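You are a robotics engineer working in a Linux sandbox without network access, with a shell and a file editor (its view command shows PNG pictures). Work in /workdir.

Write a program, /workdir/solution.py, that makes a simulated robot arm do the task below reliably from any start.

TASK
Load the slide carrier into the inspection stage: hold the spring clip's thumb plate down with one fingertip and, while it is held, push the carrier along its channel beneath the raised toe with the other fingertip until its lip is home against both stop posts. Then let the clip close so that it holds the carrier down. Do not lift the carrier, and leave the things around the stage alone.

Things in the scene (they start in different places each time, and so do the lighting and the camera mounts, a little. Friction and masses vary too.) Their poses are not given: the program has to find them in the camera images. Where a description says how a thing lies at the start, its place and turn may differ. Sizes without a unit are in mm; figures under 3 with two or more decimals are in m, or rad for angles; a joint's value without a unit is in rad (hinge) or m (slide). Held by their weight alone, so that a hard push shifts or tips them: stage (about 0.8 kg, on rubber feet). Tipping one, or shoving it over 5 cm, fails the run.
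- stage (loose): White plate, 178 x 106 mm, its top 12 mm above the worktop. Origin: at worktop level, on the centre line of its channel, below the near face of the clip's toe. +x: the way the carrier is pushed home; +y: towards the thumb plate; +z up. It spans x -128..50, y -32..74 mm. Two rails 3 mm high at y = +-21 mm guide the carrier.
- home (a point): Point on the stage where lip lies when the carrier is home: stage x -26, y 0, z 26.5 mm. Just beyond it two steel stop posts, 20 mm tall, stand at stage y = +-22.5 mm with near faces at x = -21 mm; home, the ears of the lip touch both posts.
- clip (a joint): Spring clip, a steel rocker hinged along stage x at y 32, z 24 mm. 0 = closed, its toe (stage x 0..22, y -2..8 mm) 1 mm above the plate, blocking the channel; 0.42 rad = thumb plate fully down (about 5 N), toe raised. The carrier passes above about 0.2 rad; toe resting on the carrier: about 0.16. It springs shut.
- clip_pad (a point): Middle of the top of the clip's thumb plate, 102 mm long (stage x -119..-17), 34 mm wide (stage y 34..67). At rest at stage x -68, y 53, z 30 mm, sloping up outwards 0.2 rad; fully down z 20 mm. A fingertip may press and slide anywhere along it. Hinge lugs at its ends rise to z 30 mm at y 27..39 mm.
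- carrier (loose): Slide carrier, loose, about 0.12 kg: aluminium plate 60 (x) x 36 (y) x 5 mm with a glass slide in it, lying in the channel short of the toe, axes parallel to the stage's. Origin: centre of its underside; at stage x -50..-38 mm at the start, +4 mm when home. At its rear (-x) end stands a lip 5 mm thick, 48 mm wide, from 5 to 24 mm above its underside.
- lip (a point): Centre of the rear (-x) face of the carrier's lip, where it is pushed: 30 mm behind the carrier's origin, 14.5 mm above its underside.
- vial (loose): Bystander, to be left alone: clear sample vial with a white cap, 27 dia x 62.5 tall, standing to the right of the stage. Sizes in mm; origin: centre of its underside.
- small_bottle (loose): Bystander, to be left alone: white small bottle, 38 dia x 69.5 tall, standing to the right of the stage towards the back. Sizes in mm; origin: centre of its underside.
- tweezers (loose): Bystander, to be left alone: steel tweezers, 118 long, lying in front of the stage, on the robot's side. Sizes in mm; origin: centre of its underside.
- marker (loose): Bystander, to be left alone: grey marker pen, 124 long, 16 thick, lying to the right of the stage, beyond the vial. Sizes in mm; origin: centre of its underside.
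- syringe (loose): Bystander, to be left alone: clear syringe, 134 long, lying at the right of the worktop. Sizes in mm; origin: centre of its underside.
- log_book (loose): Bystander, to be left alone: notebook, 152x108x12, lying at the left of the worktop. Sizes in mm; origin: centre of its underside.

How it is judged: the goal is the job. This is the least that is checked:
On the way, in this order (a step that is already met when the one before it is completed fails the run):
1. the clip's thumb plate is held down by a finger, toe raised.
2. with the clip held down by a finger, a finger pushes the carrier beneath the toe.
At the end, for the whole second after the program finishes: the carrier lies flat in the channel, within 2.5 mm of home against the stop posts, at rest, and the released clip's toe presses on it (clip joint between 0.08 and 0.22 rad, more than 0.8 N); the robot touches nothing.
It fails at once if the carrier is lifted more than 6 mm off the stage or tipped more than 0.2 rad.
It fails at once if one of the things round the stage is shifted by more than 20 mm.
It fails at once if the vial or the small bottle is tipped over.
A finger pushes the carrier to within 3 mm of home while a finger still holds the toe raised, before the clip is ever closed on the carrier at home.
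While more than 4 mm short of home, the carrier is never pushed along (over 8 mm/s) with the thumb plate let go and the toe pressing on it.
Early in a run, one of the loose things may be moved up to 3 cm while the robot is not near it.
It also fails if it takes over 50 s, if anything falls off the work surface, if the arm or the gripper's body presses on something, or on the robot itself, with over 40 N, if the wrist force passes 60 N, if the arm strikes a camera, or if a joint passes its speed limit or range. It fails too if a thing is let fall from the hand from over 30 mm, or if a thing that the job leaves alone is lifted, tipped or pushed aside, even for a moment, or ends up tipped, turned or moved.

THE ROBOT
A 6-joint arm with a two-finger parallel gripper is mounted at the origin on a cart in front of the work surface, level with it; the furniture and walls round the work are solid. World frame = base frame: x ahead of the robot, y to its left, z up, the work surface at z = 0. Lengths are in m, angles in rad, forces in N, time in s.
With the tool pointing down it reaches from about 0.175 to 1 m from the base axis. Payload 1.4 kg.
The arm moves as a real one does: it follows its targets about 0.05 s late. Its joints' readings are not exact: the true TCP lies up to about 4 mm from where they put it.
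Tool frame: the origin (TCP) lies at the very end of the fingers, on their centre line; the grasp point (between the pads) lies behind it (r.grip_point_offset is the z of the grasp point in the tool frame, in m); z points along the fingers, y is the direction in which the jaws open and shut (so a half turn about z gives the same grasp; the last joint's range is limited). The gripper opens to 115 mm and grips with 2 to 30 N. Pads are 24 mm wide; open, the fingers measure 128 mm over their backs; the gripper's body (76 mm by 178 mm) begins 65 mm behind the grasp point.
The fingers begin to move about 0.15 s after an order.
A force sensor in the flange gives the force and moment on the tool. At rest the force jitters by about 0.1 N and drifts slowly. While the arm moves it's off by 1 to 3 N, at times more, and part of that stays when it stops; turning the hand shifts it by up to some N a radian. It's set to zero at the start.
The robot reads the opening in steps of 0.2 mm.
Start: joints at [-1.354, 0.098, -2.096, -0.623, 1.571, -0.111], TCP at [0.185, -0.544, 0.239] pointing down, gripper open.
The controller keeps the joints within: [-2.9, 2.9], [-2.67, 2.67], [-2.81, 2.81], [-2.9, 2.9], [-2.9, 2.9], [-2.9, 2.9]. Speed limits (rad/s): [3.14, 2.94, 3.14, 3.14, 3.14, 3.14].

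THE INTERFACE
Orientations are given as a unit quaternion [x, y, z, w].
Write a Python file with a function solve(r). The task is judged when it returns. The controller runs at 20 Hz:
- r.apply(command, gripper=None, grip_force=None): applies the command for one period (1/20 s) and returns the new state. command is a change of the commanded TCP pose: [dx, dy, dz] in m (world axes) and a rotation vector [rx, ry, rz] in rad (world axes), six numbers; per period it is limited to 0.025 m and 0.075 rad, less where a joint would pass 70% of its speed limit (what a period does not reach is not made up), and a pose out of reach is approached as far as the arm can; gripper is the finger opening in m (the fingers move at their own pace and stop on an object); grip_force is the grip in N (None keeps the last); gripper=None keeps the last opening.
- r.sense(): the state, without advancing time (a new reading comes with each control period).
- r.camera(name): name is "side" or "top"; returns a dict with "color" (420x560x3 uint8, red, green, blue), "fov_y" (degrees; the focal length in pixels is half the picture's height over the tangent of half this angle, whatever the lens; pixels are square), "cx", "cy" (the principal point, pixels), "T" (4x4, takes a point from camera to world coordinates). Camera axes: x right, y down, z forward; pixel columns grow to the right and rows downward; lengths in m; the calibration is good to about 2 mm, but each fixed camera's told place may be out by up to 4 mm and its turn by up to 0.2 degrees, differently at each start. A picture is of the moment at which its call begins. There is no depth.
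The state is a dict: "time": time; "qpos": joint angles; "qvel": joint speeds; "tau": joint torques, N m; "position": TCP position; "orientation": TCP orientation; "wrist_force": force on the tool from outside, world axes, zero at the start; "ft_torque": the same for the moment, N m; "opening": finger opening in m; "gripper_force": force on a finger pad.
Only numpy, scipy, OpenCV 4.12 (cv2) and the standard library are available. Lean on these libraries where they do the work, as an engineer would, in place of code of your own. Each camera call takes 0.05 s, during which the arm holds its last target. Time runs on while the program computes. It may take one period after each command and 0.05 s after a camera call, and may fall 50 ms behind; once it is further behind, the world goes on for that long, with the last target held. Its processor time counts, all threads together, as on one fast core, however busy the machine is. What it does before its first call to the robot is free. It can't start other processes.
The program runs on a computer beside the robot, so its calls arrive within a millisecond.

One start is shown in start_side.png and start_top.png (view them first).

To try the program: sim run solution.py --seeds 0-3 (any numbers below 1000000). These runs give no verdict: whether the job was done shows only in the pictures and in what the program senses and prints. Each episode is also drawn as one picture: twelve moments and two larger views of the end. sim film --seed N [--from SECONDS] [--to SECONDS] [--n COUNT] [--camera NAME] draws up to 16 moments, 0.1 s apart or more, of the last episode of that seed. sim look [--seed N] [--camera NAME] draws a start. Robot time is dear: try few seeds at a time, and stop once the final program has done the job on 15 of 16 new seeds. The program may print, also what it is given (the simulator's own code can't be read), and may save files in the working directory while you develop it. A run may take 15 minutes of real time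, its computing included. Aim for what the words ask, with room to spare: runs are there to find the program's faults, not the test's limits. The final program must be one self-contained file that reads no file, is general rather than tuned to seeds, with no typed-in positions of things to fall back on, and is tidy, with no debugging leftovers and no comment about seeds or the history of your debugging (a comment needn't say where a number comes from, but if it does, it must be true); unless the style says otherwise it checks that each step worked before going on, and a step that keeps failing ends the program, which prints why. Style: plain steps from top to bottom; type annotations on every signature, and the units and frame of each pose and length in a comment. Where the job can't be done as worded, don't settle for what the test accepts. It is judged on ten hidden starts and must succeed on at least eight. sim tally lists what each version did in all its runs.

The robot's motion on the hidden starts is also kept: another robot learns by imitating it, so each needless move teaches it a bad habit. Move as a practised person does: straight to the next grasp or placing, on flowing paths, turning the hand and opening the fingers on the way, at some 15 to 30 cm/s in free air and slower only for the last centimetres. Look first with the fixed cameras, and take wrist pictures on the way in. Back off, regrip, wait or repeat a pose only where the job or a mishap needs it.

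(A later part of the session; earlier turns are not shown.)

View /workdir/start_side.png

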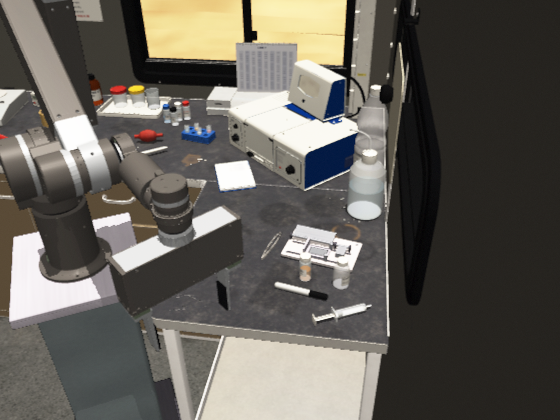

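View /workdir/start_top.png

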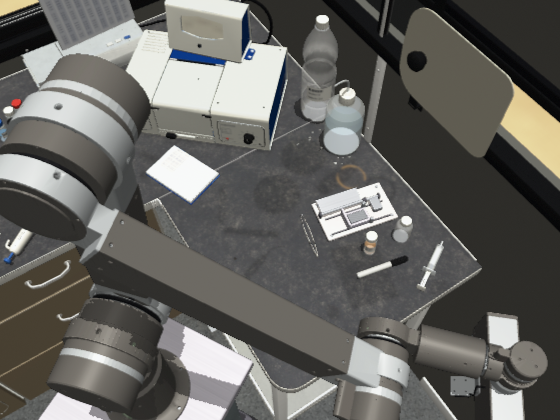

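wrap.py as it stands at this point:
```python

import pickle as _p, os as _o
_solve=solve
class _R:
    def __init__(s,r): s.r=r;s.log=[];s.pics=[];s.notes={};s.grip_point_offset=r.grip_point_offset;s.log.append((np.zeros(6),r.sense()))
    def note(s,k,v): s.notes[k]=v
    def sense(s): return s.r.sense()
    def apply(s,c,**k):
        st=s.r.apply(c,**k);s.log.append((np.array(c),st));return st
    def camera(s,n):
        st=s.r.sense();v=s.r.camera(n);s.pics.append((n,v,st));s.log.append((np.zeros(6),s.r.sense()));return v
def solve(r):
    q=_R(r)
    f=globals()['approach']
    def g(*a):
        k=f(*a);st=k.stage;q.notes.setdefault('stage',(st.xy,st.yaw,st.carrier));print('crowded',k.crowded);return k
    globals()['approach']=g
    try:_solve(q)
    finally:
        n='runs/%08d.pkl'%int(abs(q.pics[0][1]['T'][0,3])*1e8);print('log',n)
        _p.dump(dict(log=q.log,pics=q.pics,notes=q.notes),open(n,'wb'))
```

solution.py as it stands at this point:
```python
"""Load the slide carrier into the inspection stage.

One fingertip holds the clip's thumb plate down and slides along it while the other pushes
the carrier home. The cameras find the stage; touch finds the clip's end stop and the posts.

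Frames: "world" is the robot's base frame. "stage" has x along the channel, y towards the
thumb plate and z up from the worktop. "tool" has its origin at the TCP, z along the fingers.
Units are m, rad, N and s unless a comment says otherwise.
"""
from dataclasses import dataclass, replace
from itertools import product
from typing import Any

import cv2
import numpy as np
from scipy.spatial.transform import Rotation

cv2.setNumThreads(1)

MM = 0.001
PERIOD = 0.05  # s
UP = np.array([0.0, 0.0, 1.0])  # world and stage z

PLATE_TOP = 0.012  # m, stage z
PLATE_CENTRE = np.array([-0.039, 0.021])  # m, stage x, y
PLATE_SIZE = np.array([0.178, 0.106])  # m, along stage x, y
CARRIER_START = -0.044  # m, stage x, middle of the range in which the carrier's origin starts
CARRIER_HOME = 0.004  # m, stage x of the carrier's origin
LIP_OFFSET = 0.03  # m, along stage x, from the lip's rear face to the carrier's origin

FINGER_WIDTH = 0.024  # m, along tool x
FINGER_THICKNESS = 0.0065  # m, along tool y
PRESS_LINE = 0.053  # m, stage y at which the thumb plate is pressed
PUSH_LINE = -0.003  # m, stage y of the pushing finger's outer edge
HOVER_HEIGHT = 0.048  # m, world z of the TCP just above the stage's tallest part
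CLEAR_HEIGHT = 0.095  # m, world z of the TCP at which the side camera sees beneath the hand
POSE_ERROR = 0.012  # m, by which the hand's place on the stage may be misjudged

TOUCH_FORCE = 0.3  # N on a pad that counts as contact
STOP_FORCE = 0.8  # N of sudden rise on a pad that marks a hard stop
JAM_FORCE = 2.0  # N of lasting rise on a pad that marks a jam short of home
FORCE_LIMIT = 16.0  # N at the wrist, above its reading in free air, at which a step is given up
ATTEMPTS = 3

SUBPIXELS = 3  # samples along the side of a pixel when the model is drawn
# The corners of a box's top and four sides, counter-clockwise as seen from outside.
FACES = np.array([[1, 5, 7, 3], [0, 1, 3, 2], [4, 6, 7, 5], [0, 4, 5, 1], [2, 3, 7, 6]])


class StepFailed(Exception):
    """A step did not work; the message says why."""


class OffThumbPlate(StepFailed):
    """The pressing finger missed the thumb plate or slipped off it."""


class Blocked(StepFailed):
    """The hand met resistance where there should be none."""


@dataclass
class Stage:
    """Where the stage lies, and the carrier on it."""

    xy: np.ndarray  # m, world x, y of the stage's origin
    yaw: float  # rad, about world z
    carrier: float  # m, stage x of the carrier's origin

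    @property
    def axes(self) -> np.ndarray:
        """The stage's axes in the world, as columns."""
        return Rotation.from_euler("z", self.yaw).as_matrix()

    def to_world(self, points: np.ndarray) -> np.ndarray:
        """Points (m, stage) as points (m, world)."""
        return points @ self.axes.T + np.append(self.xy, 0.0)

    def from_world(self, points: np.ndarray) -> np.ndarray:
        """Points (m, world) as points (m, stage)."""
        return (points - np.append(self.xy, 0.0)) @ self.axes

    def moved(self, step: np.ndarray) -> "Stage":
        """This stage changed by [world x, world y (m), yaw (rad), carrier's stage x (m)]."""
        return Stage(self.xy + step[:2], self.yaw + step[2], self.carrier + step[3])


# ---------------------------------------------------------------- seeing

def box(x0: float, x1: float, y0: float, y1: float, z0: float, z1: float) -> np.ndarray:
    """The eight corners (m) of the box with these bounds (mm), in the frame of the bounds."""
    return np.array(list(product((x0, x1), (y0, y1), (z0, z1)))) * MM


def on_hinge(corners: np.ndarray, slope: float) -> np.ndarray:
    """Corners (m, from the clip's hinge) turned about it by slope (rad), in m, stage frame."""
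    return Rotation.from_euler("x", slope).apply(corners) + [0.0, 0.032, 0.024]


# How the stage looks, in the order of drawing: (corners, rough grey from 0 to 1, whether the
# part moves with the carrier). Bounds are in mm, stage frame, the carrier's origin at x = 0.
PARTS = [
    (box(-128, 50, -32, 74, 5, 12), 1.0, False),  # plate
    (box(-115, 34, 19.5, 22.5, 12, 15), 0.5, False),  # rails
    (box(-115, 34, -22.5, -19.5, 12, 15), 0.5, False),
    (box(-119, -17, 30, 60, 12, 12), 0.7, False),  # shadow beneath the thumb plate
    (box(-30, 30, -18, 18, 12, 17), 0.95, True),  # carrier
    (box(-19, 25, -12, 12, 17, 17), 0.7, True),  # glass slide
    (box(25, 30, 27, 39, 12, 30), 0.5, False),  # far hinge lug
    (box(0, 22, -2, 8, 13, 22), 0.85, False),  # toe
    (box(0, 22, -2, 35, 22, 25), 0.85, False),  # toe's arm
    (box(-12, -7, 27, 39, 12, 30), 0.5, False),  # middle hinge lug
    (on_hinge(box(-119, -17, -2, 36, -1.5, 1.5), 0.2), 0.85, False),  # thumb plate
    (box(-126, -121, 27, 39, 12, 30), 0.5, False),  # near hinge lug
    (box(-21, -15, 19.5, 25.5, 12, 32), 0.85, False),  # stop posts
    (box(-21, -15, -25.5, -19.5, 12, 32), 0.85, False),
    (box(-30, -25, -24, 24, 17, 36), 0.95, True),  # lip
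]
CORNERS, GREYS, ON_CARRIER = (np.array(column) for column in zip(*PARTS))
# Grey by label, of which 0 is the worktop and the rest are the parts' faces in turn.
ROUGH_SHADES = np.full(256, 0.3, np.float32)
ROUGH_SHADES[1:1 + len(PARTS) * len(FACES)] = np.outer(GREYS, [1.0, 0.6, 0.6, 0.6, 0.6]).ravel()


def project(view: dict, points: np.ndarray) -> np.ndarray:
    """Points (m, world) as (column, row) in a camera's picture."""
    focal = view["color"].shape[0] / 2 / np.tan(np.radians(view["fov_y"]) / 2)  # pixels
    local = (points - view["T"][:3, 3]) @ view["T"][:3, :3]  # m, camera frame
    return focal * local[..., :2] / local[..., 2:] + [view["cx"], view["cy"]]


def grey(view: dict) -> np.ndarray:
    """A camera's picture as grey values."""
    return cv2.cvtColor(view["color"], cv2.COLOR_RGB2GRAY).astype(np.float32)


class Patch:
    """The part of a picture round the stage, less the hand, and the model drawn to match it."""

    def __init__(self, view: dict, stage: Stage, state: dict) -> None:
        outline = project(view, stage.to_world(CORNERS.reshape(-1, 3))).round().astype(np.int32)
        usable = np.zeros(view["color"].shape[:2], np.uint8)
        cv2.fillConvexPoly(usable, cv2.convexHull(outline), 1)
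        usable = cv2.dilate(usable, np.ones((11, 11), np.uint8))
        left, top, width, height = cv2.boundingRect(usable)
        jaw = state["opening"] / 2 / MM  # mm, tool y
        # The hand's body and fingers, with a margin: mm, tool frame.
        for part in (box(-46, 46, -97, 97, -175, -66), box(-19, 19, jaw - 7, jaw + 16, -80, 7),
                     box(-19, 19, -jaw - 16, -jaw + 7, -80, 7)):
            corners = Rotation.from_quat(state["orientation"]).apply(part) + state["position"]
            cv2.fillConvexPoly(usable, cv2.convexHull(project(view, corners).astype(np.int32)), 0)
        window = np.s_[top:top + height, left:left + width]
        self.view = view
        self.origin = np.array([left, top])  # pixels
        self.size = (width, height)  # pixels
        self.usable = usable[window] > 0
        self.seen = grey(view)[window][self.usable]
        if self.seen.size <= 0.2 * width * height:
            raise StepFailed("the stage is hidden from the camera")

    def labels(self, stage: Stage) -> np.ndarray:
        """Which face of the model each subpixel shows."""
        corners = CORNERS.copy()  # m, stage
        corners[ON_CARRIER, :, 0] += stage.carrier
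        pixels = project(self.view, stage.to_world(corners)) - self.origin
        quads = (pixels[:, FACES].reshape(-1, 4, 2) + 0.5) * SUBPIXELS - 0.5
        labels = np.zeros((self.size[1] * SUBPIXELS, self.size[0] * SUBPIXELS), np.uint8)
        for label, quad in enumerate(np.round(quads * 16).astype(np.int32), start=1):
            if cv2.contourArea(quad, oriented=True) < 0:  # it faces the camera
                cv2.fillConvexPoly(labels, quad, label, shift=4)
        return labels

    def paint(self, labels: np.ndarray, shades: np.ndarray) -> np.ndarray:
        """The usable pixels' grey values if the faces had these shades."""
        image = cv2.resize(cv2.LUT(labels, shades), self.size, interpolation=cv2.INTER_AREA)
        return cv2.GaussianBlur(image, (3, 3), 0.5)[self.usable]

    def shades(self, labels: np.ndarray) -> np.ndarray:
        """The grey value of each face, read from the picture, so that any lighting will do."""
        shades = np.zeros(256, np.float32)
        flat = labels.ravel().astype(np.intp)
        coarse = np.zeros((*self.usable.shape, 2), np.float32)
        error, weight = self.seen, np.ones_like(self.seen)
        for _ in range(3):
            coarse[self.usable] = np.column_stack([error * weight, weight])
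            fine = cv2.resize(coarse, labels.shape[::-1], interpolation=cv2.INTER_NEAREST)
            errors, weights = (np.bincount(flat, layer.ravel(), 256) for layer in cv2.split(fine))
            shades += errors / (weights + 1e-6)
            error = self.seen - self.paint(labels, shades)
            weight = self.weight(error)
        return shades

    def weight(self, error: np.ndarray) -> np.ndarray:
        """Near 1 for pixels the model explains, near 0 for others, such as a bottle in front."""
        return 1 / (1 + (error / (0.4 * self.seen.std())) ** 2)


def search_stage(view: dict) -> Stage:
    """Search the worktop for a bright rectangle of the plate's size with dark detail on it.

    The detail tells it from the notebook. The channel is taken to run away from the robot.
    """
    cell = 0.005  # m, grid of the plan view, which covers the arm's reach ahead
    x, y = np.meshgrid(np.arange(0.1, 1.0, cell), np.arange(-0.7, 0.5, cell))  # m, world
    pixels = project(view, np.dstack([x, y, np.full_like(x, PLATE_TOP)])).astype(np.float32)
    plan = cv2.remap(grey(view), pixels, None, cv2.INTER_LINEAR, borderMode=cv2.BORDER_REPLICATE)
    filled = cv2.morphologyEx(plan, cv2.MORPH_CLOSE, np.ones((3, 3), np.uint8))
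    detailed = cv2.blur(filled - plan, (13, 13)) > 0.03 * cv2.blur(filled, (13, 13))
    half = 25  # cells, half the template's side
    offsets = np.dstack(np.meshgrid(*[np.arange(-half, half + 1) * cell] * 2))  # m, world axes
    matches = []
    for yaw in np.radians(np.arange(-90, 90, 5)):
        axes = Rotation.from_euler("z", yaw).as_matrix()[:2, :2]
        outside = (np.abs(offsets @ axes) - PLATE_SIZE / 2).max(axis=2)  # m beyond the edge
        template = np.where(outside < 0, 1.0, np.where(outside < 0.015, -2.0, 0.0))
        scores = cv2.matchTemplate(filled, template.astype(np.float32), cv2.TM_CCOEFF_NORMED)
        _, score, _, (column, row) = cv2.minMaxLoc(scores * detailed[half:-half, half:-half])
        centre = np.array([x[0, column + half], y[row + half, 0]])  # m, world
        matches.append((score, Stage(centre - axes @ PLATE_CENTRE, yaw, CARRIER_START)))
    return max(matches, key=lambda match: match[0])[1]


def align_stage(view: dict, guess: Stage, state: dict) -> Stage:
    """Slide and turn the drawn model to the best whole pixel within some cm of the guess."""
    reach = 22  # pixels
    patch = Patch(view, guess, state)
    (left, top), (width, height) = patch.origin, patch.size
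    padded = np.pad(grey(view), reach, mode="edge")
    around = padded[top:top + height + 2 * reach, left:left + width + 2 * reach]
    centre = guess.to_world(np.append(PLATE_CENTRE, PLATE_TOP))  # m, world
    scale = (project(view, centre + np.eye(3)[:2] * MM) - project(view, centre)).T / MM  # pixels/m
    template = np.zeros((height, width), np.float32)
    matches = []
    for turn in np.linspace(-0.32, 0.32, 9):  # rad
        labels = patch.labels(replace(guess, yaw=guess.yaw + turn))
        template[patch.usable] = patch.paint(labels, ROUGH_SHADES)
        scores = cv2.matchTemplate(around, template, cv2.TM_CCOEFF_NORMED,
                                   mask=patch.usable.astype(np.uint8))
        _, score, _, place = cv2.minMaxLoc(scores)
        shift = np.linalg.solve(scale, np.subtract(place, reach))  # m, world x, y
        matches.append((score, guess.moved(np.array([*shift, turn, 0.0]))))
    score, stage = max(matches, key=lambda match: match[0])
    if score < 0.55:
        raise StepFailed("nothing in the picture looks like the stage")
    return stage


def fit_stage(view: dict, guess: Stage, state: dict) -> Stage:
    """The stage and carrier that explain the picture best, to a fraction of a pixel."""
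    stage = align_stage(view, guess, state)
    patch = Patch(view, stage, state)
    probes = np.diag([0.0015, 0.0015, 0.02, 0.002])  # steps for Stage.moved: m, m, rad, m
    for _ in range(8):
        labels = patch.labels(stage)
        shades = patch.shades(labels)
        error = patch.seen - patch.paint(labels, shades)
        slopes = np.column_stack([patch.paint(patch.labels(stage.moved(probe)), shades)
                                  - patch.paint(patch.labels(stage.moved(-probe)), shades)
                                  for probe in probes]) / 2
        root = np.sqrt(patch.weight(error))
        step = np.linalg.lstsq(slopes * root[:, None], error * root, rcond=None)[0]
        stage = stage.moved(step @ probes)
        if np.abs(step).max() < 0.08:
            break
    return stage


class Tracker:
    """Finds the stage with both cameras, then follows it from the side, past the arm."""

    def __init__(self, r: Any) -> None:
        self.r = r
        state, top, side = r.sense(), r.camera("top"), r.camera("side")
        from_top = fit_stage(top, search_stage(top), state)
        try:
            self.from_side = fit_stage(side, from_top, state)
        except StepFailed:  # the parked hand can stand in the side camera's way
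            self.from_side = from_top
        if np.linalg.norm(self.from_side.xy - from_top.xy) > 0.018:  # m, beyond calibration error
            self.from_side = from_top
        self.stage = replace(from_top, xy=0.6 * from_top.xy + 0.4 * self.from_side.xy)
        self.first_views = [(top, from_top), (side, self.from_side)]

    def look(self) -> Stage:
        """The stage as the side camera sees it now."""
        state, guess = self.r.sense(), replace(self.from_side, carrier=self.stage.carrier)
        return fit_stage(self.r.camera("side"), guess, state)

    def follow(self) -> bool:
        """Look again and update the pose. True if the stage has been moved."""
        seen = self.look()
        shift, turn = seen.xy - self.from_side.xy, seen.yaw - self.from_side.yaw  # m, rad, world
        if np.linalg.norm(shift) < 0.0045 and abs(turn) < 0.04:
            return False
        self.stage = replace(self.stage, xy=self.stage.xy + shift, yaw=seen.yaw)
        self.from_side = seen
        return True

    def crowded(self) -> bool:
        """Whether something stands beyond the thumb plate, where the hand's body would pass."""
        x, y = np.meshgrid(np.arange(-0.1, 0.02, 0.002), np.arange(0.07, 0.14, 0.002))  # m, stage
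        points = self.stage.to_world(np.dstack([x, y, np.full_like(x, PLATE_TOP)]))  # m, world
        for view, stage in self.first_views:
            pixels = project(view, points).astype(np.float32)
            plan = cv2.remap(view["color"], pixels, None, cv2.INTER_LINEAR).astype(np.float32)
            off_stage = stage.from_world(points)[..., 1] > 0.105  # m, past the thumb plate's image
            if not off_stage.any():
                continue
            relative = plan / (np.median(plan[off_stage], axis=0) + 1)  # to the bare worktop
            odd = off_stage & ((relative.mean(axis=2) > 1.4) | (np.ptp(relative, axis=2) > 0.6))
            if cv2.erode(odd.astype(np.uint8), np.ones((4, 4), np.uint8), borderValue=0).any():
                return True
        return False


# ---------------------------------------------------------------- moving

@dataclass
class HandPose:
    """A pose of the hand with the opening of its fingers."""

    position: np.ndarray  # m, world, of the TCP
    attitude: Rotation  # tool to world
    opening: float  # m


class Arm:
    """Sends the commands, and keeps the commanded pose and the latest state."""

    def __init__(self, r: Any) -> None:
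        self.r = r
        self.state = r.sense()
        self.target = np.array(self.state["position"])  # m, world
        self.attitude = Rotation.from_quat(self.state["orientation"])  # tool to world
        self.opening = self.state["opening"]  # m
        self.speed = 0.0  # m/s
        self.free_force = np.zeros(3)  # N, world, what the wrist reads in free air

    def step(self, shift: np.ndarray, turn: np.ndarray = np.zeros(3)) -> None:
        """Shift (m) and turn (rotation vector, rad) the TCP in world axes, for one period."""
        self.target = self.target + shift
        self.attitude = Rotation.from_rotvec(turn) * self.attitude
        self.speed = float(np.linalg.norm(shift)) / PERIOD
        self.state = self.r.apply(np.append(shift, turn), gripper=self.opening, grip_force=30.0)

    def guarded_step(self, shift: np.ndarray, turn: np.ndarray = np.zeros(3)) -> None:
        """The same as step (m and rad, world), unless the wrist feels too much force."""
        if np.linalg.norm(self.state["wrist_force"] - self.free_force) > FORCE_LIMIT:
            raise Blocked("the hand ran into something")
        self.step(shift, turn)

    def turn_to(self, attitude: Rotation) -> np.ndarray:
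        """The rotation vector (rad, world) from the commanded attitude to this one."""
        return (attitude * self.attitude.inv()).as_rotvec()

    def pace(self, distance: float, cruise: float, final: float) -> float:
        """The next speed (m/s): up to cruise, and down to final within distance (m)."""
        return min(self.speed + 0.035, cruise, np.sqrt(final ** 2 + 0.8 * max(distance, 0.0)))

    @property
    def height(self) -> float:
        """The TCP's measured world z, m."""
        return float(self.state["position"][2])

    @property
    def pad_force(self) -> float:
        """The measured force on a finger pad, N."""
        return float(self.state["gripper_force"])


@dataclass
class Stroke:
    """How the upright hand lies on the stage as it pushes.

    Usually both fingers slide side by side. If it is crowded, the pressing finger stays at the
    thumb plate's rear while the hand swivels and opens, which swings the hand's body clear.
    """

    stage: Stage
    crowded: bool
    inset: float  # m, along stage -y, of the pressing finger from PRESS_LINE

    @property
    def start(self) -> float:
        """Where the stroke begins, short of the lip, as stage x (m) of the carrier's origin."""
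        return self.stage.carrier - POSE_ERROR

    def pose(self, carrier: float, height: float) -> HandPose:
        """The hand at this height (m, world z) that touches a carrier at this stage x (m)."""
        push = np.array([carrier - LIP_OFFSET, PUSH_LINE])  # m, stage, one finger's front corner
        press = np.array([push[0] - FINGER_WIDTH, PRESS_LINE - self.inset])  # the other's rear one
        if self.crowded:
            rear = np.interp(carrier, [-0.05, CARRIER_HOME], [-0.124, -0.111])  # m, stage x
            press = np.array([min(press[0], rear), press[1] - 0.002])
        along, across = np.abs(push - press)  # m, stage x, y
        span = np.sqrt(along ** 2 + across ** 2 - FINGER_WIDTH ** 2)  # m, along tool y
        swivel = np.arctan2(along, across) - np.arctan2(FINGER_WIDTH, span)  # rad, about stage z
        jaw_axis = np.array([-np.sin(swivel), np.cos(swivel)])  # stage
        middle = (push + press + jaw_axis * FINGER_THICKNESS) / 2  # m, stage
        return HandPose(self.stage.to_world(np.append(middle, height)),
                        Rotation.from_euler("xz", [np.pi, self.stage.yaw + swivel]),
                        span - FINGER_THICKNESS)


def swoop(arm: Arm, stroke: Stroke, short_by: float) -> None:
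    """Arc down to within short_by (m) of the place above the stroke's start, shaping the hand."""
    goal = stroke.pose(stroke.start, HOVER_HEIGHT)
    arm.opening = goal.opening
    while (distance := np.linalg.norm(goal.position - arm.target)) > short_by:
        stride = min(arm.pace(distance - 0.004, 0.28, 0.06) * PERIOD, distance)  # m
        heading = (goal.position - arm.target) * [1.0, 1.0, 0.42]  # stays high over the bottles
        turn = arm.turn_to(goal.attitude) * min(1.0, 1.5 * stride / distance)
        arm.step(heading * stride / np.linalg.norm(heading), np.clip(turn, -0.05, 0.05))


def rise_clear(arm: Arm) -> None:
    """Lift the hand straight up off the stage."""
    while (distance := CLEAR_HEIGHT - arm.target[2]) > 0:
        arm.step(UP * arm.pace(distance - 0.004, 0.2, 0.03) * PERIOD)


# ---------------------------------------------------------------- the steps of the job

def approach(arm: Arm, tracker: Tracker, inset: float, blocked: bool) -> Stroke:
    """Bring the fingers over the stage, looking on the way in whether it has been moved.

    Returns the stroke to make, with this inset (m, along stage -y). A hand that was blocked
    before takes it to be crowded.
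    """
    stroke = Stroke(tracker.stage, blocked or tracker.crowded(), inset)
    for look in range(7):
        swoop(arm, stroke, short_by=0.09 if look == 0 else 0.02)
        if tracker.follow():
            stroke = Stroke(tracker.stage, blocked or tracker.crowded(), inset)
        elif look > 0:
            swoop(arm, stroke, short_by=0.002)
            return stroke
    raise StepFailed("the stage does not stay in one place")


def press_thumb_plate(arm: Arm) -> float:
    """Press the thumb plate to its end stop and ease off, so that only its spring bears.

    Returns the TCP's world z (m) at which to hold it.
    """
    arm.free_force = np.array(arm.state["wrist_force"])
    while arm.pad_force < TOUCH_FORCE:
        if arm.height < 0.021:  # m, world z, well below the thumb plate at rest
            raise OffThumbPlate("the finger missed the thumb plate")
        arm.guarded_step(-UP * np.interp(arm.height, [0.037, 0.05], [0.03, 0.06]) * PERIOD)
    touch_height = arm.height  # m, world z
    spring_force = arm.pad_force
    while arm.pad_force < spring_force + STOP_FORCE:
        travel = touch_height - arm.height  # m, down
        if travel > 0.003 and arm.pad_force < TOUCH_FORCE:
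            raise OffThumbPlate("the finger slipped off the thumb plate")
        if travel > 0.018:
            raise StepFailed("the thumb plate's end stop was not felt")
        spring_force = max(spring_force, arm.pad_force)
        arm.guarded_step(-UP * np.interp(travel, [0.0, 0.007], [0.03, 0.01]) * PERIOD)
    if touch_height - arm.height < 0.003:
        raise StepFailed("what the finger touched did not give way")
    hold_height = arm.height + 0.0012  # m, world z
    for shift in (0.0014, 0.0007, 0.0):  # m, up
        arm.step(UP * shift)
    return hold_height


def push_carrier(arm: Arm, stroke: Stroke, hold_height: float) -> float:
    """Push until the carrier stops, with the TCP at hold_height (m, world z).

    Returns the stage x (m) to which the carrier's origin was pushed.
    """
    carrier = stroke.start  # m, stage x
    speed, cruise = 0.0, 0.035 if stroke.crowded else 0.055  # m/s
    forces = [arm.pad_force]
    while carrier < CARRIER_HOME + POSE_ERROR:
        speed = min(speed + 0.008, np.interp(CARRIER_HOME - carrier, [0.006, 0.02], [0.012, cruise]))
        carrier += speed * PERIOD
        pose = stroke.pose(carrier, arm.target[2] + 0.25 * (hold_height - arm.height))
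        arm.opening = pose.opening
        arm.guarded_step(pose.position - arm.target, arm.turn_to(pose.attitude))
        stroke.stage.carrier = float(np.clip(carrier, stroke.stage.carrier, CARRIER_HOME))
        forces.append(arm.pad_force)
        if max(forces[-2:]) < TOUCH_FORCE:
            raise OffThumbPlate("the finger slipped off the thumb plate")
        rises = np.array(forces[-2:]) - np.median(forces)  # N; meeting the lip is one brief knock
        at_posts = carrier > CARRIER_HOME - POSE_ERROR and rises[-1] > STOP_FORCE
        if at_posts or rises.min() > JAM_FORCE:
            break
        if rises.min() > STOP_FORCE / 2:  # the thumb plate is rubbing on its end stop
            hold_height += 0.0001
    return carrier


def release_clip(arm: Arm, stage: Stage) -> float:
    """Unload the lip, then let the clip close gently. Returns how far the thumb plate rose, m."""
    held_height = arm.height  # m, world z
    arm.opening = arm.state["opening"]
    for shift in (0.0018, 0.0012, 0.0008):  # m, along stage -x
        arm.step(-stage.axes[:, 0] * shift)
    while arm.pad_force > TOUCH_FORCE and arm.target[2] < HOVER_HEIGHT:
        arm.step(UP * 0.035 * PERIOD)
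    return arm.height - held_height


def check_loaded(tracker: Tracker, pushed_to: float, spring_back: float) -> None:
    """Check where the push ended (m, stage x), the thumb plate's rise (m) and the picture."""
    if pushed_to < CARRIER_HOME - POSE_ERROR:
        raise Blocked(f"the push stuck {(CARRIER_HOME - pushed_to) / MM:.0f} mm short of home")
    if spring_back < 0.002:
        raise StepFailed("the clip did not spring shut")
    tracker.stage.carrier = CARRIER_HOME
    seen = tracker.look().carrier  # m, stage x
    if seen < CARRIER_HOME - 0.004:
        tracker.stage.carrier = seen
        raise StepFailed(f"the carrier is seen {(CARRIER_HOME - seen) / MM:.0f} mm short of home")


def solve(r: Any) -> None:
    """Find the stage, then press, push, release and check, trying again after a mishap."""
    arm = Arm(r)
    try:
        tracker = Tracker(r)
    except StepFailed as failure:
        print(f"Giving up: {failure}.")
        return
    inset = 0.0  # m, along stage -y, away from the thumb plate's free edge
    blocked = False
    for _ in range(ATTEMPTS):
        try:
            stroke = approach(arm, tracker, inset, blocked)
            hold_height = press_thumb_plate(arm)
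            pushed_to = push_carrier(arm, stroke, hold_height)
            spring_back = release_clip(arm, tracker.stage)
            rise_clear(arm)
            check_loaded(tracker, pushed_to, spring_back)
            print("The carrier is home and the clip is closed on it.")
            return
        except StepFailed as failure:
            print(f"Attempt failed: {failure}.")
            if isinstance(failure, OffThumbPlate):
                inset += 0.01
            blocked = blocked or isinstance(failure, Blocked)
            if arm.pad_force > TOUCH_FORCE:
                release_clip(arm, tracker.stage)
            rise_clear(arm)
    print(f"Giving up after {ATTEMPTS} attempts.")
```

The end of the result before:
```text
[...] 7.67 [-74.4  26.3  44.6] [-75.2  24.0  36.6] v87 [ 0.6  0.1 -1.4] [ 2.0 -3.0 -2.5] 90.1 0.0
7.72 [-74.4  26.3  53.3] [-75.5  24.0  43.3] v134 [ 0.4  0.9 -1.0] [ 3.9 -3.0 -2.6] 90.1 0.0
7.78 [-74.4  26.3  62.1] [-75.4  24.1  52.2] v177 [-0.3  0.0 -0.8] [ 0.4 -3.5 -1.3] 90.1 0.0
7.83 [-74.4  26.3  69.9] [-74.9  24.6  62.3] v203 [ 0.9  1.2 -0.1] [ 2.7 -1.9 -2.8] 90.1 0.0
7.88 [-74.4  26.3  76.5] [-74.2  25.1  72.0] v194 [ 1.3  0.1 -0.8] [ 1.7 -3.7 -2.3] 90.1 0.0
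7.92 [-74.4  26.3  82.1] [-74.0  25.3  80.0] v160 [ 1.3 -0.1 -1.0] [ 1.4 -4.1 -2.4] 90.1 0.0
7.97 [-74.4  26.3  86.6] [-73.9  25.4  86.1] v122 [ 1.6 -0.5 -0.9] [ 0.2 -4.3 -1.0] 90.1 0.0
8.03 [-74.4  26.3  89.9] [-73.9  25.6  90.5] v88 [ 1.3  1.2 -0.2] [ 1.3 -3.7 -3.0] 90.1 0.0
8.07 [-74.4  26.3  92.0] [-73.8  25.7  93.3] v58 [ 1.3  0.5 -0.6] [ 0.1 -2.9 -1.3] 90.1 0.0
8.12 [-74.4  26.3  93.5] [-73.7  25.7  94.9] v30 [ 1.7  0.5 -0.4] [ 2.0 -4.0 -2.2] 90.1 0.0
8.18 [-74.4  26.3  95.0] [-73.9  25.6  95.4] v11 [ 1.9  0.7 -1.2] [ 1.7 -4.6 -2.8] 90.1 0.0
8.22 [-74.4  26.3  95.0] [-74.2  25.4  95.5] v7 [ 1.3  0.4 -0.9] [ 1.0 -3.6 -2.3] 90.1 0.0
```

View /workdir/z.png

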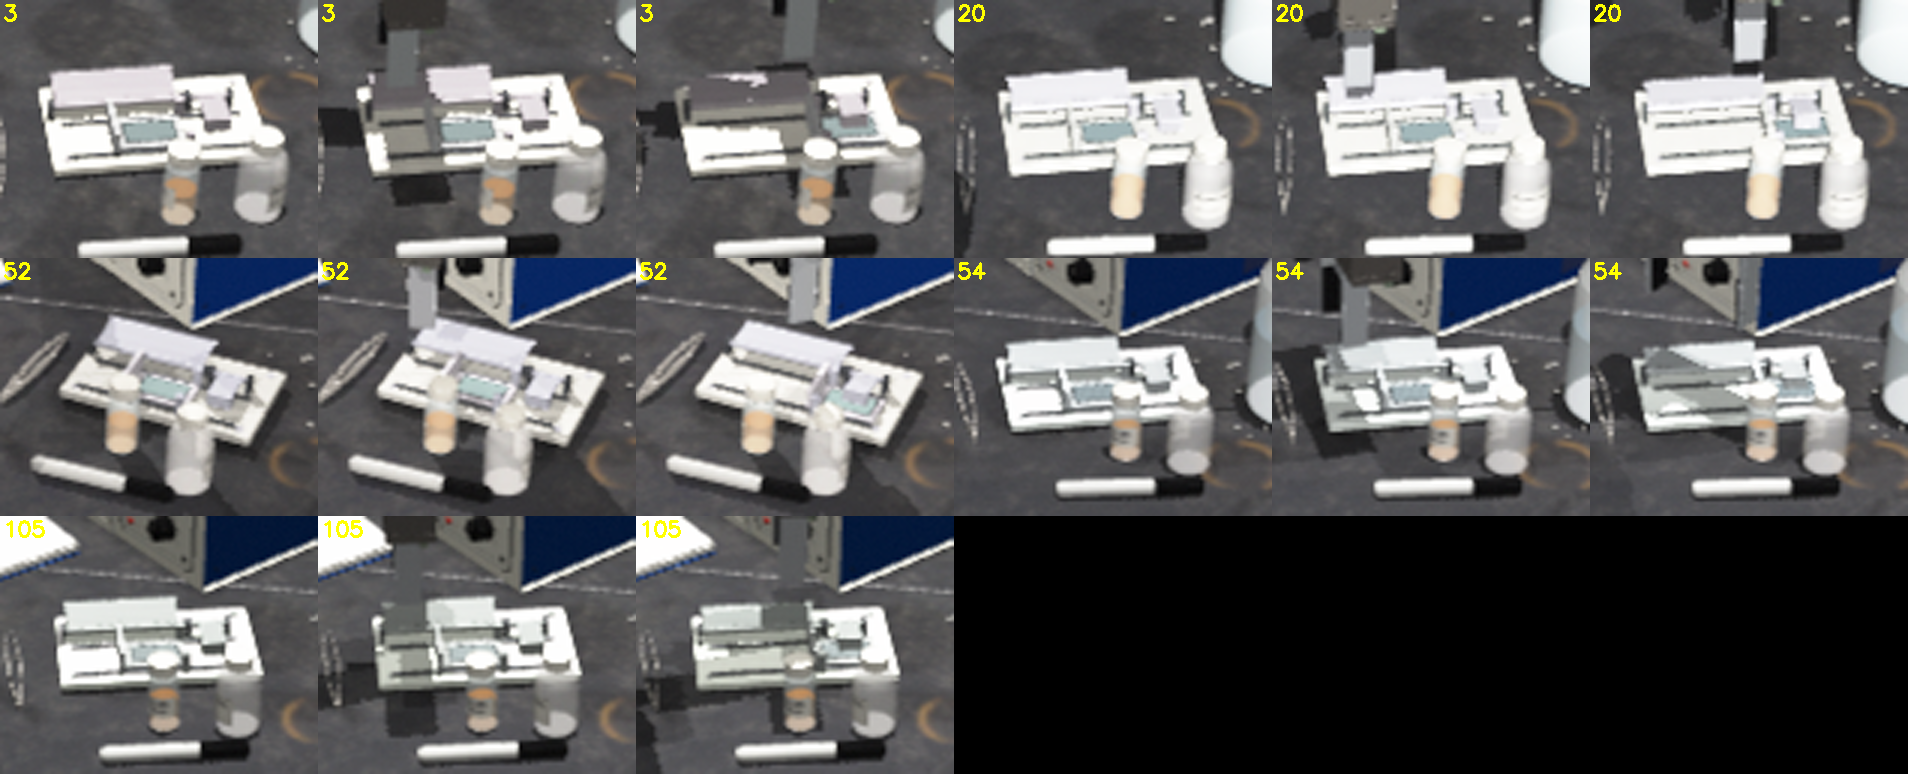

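```bash
cd /workdir; cat > t4.py <<'E'
import pickle,glob,time,solution
from solution import *
sc=[];mm=cv2.minMaxLoc
def spy(a):
    r=mm(a);sc.append(r[1]);return r
cv2.minMaxLoc=spy
xs=np.arange(-.076,.005,.004)
for f in sorted(glob.glob('runs/*')):
    d=pickle.load(open(f,'rb'));st=Stage(*d['notes']['stage']);o=''
    for n,v,s in d['pics']:
        if n=='top' and s['time']>1:continue
        late=s['time']>6.5;sc.clear();q=fit_stage(v,replace(st,carrier=.004) if late else st,s);m=max(sc)
        p=Patch(v,q,s);a=[];b=[]
        for x in xs:
            l=p.labels(replace(q,carrier=x));a.append(np.corrcoef(p.paint(l,ROUGH_SHADES),p.seen)[0,1]);b.append(p.weight(p.seen-p.paint(l,p.shades(l))).mean())
        w=fit_stage(v,replace(q,carrier=q.carrier+(-.008 if late else .008)),s)
        o+=' | %.2f %3.0f r%3.0f f%3.0f e%2.0f'%(m,q.carrier*1e3,xs[np.argmax(a)]*1e3,xs[np.argmax(b)]*1e3,(w.carrier-q.carrier)*1e3)
    print(o)
E
python3 t4.py
```

```text
 | 0.91 -45 r-44 f-44 e 1 | 0.82 -45 r-44 f-44 e 0 | 0.79 -45 r-44 f-44 e 0 | 0.80 -45 r-44 f-44 e 0 | 0.79   4 r  4 f  4 e-0
 | 0.91 -47 r-48 f-48 e 1 | 0.92 -47 r-48 f-48 e-0 | 0.77 -46 r-76 f-76 e 3 | 0.75 -47 r-76 f-76 e 5 | 0.70   3 r  4 f -4 e-7
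 | 0.89 -43 r-44 f-44 e 1 | 0.91 -43 r-44 f-44 e 3 | 0.83 -43 r-76 f-76 e 5 | 0.83 -44 r-60 f-76 e 5 | 0.77   3 r  4 f  4 e-1
 | 0.95 -49 r-48 f-48 e 0 | 0.87 -49 r-48 f-48 e-0 | 0.73 -50 r-52 f-76 e 1 | 0.74 -49 r-56 f-76 e 3 | 0.63   3 r-20 f-20 e-6
 | 0.95 -46 r-44 f-48 e 0 | 0.84 -47 r-44 f-48 e 0 | 0.84 -47 r-48 f-48 e 0 | 0.74 -48 r-48 f-48 e 0 | 0.70   4 r  4 f-72 e-4
 | 0.91 -40 r-40 f-40 e 1 | 0.88 -40 r-40 f-40 e 5 | 0.87 -39 r-40 f-40 e-1 | 0.88 -39 r-40 f-40 e 5 | 0.88 -39 r-40 f-40 e 5 | 0.88 -40 r-40 f-40 e 1 | 0.79   3 r-36 f-32 e-8 | 0.76   3 r-36 f-36 e-10
 | 0.88 -43 r-44 f-44 e 8 | 0.85 -44 r-44 f-44 e 8 | 0.85 -43 r-40 f-44 e 8 | 0.84 -43 r-44 f-36 e 8 | 0.84   5 r  4 f  4 e-1
 | 0.91 -43 r-44 f-48 e 7 | 0.85 -43 r-44 f-44 e 2 | 0.84 -43 r-44 f-44 e 3 | 0.83 -43 r-44 f-44 e 4 | 0.82   5 r  4 f  4 e-6
 | 0.92 -49 r-48 f-48 e 1 | 0.88 -50 r-48 f-48 e 0 | 0.87 -50 r-48 f-52 e 0 | 0.82 -50 r-52 f-52 e 0 | 0.75   4 r-56 f-68 e-12
 | 0.92 -45 r-44 f-44 e 1 | 0.90 -45 r-44 f-44 e 0 | 0.83 -45 r-44 f-44 e 0 | 0.81 -45 r-76 f-76 e 8 | 0.77   4 r  4 f  4 e-7
 | 0.89 -43 r-44 f-44 e 2 | 0.88 -42 r-40 f-40 e 6 | 0.88 -42 r-40 f-40 e 4 | 0.77 -43 r-44 f-44 e 2 | 0.81   5 r  4 f  4 e-3
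 | 0.90 -38 r-36 f-36 e 0 | 0.90 -39 r-40 f-40 e 5 | 0.76 -38 r-40 f-40 e 3 | 0.71 -37 r-76 f-76 e 5 | 0.73   3 r-28 f-28 e-7
```

```bash
cd /workdir; python3 - <<'E'
s=open('solution.py').read()
def rep(a,b,n=1):
    global s
    assert s.count(a)==n,a
    s=s.replace(a,b)
rep('score < 0.55','score < 0.45')
rep('> 0.018:  # m, beyond','> 0.022:  # m, beyond')
rep('np.arange(-0.1, 0.02, 0.002), np.arange(0.07, 0.14, 0.002)','np.arange(-0.1, 0.03, 0.002), np.arange(0.07, 0.146, 0.002)')
rep('''class Tracker:''','''def find_carrier(view: dict, stage: Stage, state: dict) -> float:
    """The stage x (m) of the carrier's origin, searched along the channel short of the toe."""
    patch = Patch(view, stage, state)
    places = np.arange(-0.062, -0.029, 0.002)  # m, stage x
    drawings = [patch.paint(patch.labels(replace(stage, carrier=x)), ROUGH_SHADES) for x in places]
    return float(places[np.argmax(np.corrcoef(patch.seen, drawings)[0, 1:])])


class Tracker:''')
rep('''search_stage(top), state)
''','''search_stage(top), state)
        from_top.carrier = find_carrier(top, from_top, state)
''')
rep('''    def look(self) -> Stage:
        """The stage as the side camera sees it now."""
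        state, guess = self.r.sense(), replace(self.from_side, carrier=self.stage.carrier)
        return fit_stage(self.r.camera("side"), guess, state)

''','')
rep('''        seen = self.look()
''','''        state, guess = self.r.sense(), replace(self.from_side, carrier=self.stage.carrier)
        seen = fit_stage(self.r.camera("side"), guess, state)
''')
rep('def press_thumb_plate(arm: Arm) -> float:','def press_thumb_plate(arm: Arm, stage: Stage) -> tuple[float, float]:')
rep("Returns the TCP's world z (m) at which to hold it.","Returns the TCP's world z (m) at which it was first touched and at which to hold it.")
rep('''        raise StepFailed("what the finger touched did not give way")''','''        stage.carrier = max(stage.carrier - FINGER_WIDTH, -0.068)  # the lip lies further back
        raise StepFailed("a finger came down on something that does not give way")''')
rep('    return hold_height\n','    return touch_height, hold_height\n')
rep('''hold_height: float) -> float:
    """Push until the carrier stops, with the TCP at hold_height (m, world z).

    Returns the stage x (m) to which the carrier's origin was pushed.
    """''','''hold_height: float) -> None:
    """Push the carrier until the posts are felt, with the TCP at hold_height (m, world z)."""''')
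rep('''        at_posts = carrier > CARRIER_HOME - POSE_ERROR and rises[-1] > STOP_FORCE
        if at_posts or rises.min() > JAM_FORCE:
            break
''','''        if carrier > CARRIER_HOME - POSE_ERROR and rises[-1] > STOP_FORCE:
            print(f"Stop posts felt {(carrier - CARRIER_HOME) / MM:+.1f} mm from where expected.")
            return
        if rises.min() > JAM_FORCE:
            raise Blocked(f"the push stuck {(CARRIER_HOME - carrier) / MM:.0f} mm short of home")
''')
rep('''    return carrier
''','''    raise StepFailed("the stop posts were not felt")
''')
rep('''        speed = min(speed + 0.008, np.interp(CARRIER_HOME - carrier, [0.006, 0.02], [0.012, cruise]))
''','''        limit = np.interp(CARRIER_HOME - carrier, [0.006, 0.02], [0.012, cruise])  # m/s
        speed = min(speed + 0.008, limit)
''')
a=s.index('def release_clip');b=s.index('def solve')
s=s[:a]+'''def release_clip(arm: Arm, stage: Stage) -> float:
    """Unload the lip, then let the clip close gently.

    Returns the TCP's world z (m) at which the thumb plate was last felt.
    """
    arm.opening = arm.state["opening"]
    for shift in (0.0018, 0.0012, 0.0008):  # m, along stage -x
        arm.step(-stage.axes[:, 0] * shift)
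    last_felt = arm.height  # m, world z
    while arm.pad_force > TOUCH_FORCE and arm.target[2] < HOVER_HEIGHT:
        last_felt = arm.height
        arm.step(UP * 0.03 * PERIOD)
    return last_felt


def check_clamped(touch_height: float, hold_height: float, release_height: float) -> None:
    """With the toe on the carrier the thumb plate rises only part way back (all m, world z)."""
    if release_height < hold_height + 0.001:
        raise StepFailed("the clip did not spring shut")
    if release_height > touch_height - 0.0015:
        raise StepFailed("the clip closed fully, so the carrier is not beneath its toe")
    print(f"Clip closed on the carrier: its thumb plate rests "
          f"{(touch_height - release_height) / MM:.1f} mm lower than before.")


'''+s[b:]
rep('''            hold_height = press_thumb_plate(arm)
            pushed_to = push_carrier(arm, stroke, hold_height)
            spring_back = release_clip(arm, tracker.stage)
            rise_clear(arm)
            check_loaded(tracker, pushed_to, spring_back)
            print("The carrier is home and the clip is closed on it.")
''','''            touch_height, hold_height = press_thumb_plate(arm, stroke.stage)
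            closed_height = max(closed_height, touch_height)
            push_carrier(arm, stroke, hold_height)
            release_height = release_clip(arm, stroke.stage)
            check_clamped(closed_height, hold_height, release_height)
            rise_clear(arm)
''')
rep('''    blocked = False
''','''    closed_height = 0.0  # m, world z of the TCP on the thumb plate of the empty, closed clip
    blocked = False
''')
a=s.index('def check_clamped');b=s.index('def solve');s=s[:a]+s[a:b].replace('touch_height','closed_height')+s[b:]
open('solution.py','w').write(s)
w=open('wrap.py').read().replace('try:_solve(q)','try:_solve(q);q.camera("side")');open('wrap.py','w').write(w)
E
# fault 1: the first pictures show the stage 28 mm / 0.1 rad from where it later is
cat solution.py wrap.py - > dev.py <<'E'
_cam=_R.camera
def _c(s,n):
    v=_cam(s,n)
    if len(s.pics)<=2:
        M=np.eye(4);M[:3,:3]=Rotation.from_euler('z',.1).as_matrix();p=np.array([.54,-.11,0]);M[:3,3]=p-M[:3,:3]@p+[.016,-.023,0];v=dict(v,T=M@v['T'])
    return v
_R.camera=_c
E
sim run dev.py --seeds 1 | tee o.txt | grep -v drawn
# fault 2: pose wrong by 14 mm outwards
cat solution.py wrap.py - > dev.py <<'E'
_i=Tracker.__init__
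def _j(s,r):
    _i(s,r);s.stage.xy=s.stage.xy+.014*s.stage.axes[:2,1]
Tracker.__init__=_j
E
sim run dev.py --seeds 2 | tee -a o.txt | grep -v drawn
# fault 3: carrier 20 mm further back than believed
cat solution.py wrap.py - > dev.py <<'E'
_i=Tracker.__init__
def _j(s,r):
    _i(s,r);s.stage.carrier+=.02
Tracker.__init__=_j
E
sim run dev.py --seeds 5 | tee -a o.txt | grep -v drawn; python3 summ.py o.txt
```

View /workdir/z.png

```text
seed 1: ran (8.66 s, 0.21 s of it while the program computed)
  peaks (forces smoothed over 0.04 s; joint_speed as a share of its limit): {'wrist_N': 11.28, 'joint_speed': 0.2}
  printed:
    crowded False
    Stop posts felt +1.6 mm from where expected.
    Clip closed on the carrier: its thumb plate rests 4.9 mm lower than before.
    log runs/10486234.pkl
1 run
seed 2: ran (11.22 s, 0.12 s of it while the program computed)
  peaks (forces smoothed over 0.04 s; joint_speed as a share of its limit): {'wrist_N': 12.68, 'joint_speed': 0.24}
  printed:
    crowded False
    Attempt failed: the finger missed the thumb plate.
    crowded False
    Stop posts felt +0.7 mm from where expected.
    Clip closed on the carrier: its thumb plate rests 5.0 mm lower than before.
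    log runs/12034370.pkl
1 run
seed 5: ran (9.36 s, 0.36 s of it while the program computed)
  peaks (forces smoothed over 0.04 s; joint_speed as a share of its limit): {'wrist_N': 19.08, 'joint_speed': 0.31}
  printed:
    crowded False
    Attempt failed: the hand ran into something.
    crowded True
    Attempt failed: the hand ran into something.
    crowded True
    Attempt failed: a finger came down on something that does not give way.
    Giving up after 3 attempts.
    log runs/12929161.pkl
1 run
1 touch z 31.0 stop z 20.0 slide z 20.7..22.0 pad 1.9..2.2 release z 26.1 endx -36.8 padpeak 5.5/4.0
     | 0.0s -1.2 2.8 0.3° c-46.2 | 0.1s 2.9 -5.6 0.1° c-46.7 | 2.1s 3.1 -6.0 -0.2° c-46.9 | 2.6s 3.1 -5.7 0.2° c-46.7 | 7.3s 2.8 -5.7 0.1° c3.7
2 touch z 32.6 stop z 18.1 slide z 19.1..19.8 pad 1.5..1.8 release z 27.6 endx -37.5 padpeak 5.2/4.7
     | 0.0s 2.5 -15.1 0.0° c-43.5 | 0.1s -3.4 -11.9 0.1° c-41.9 | 2.4s -3.3 -11.9 0.1° c-42.1 | 2.8s -3.2 -12.4 0.0° c-40.9 | 4.6s -3.3 -12.1 0.1° c-41.5 | 4.9s -3.2 -12.4 0.1° c-40.9 | 9.9s -3.5 -12.6 0.2° c6.4
5 touch z 36.6 stop z 36.6 slide z 36.6..36.6 pad 8.7..8.7 release z 36.9 endx -79.3 padpeak 10.4/10.4
     | 0.0s 0.3 -1.9 -0.0° c-34.3 | 0.1s -0.4 3.2 0.3° c-36.2 | 2.2s -0.6 3.9 -0.0° c-28.1 | 2.6s -0.6 3.4 -0.1° c-33.2 | 4.2s -0.6 3.7 0.0° c-28.5 | 4.6s -0.6 3.3 -0.1° c-32.7 | 6.2s -0.6 3.8 -0.0° c-27.7 | 6.5s -0.6 3.6 -0.1° c-28.1 | 8.0s -0.6 3.5 -0.2° c-0.3
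```

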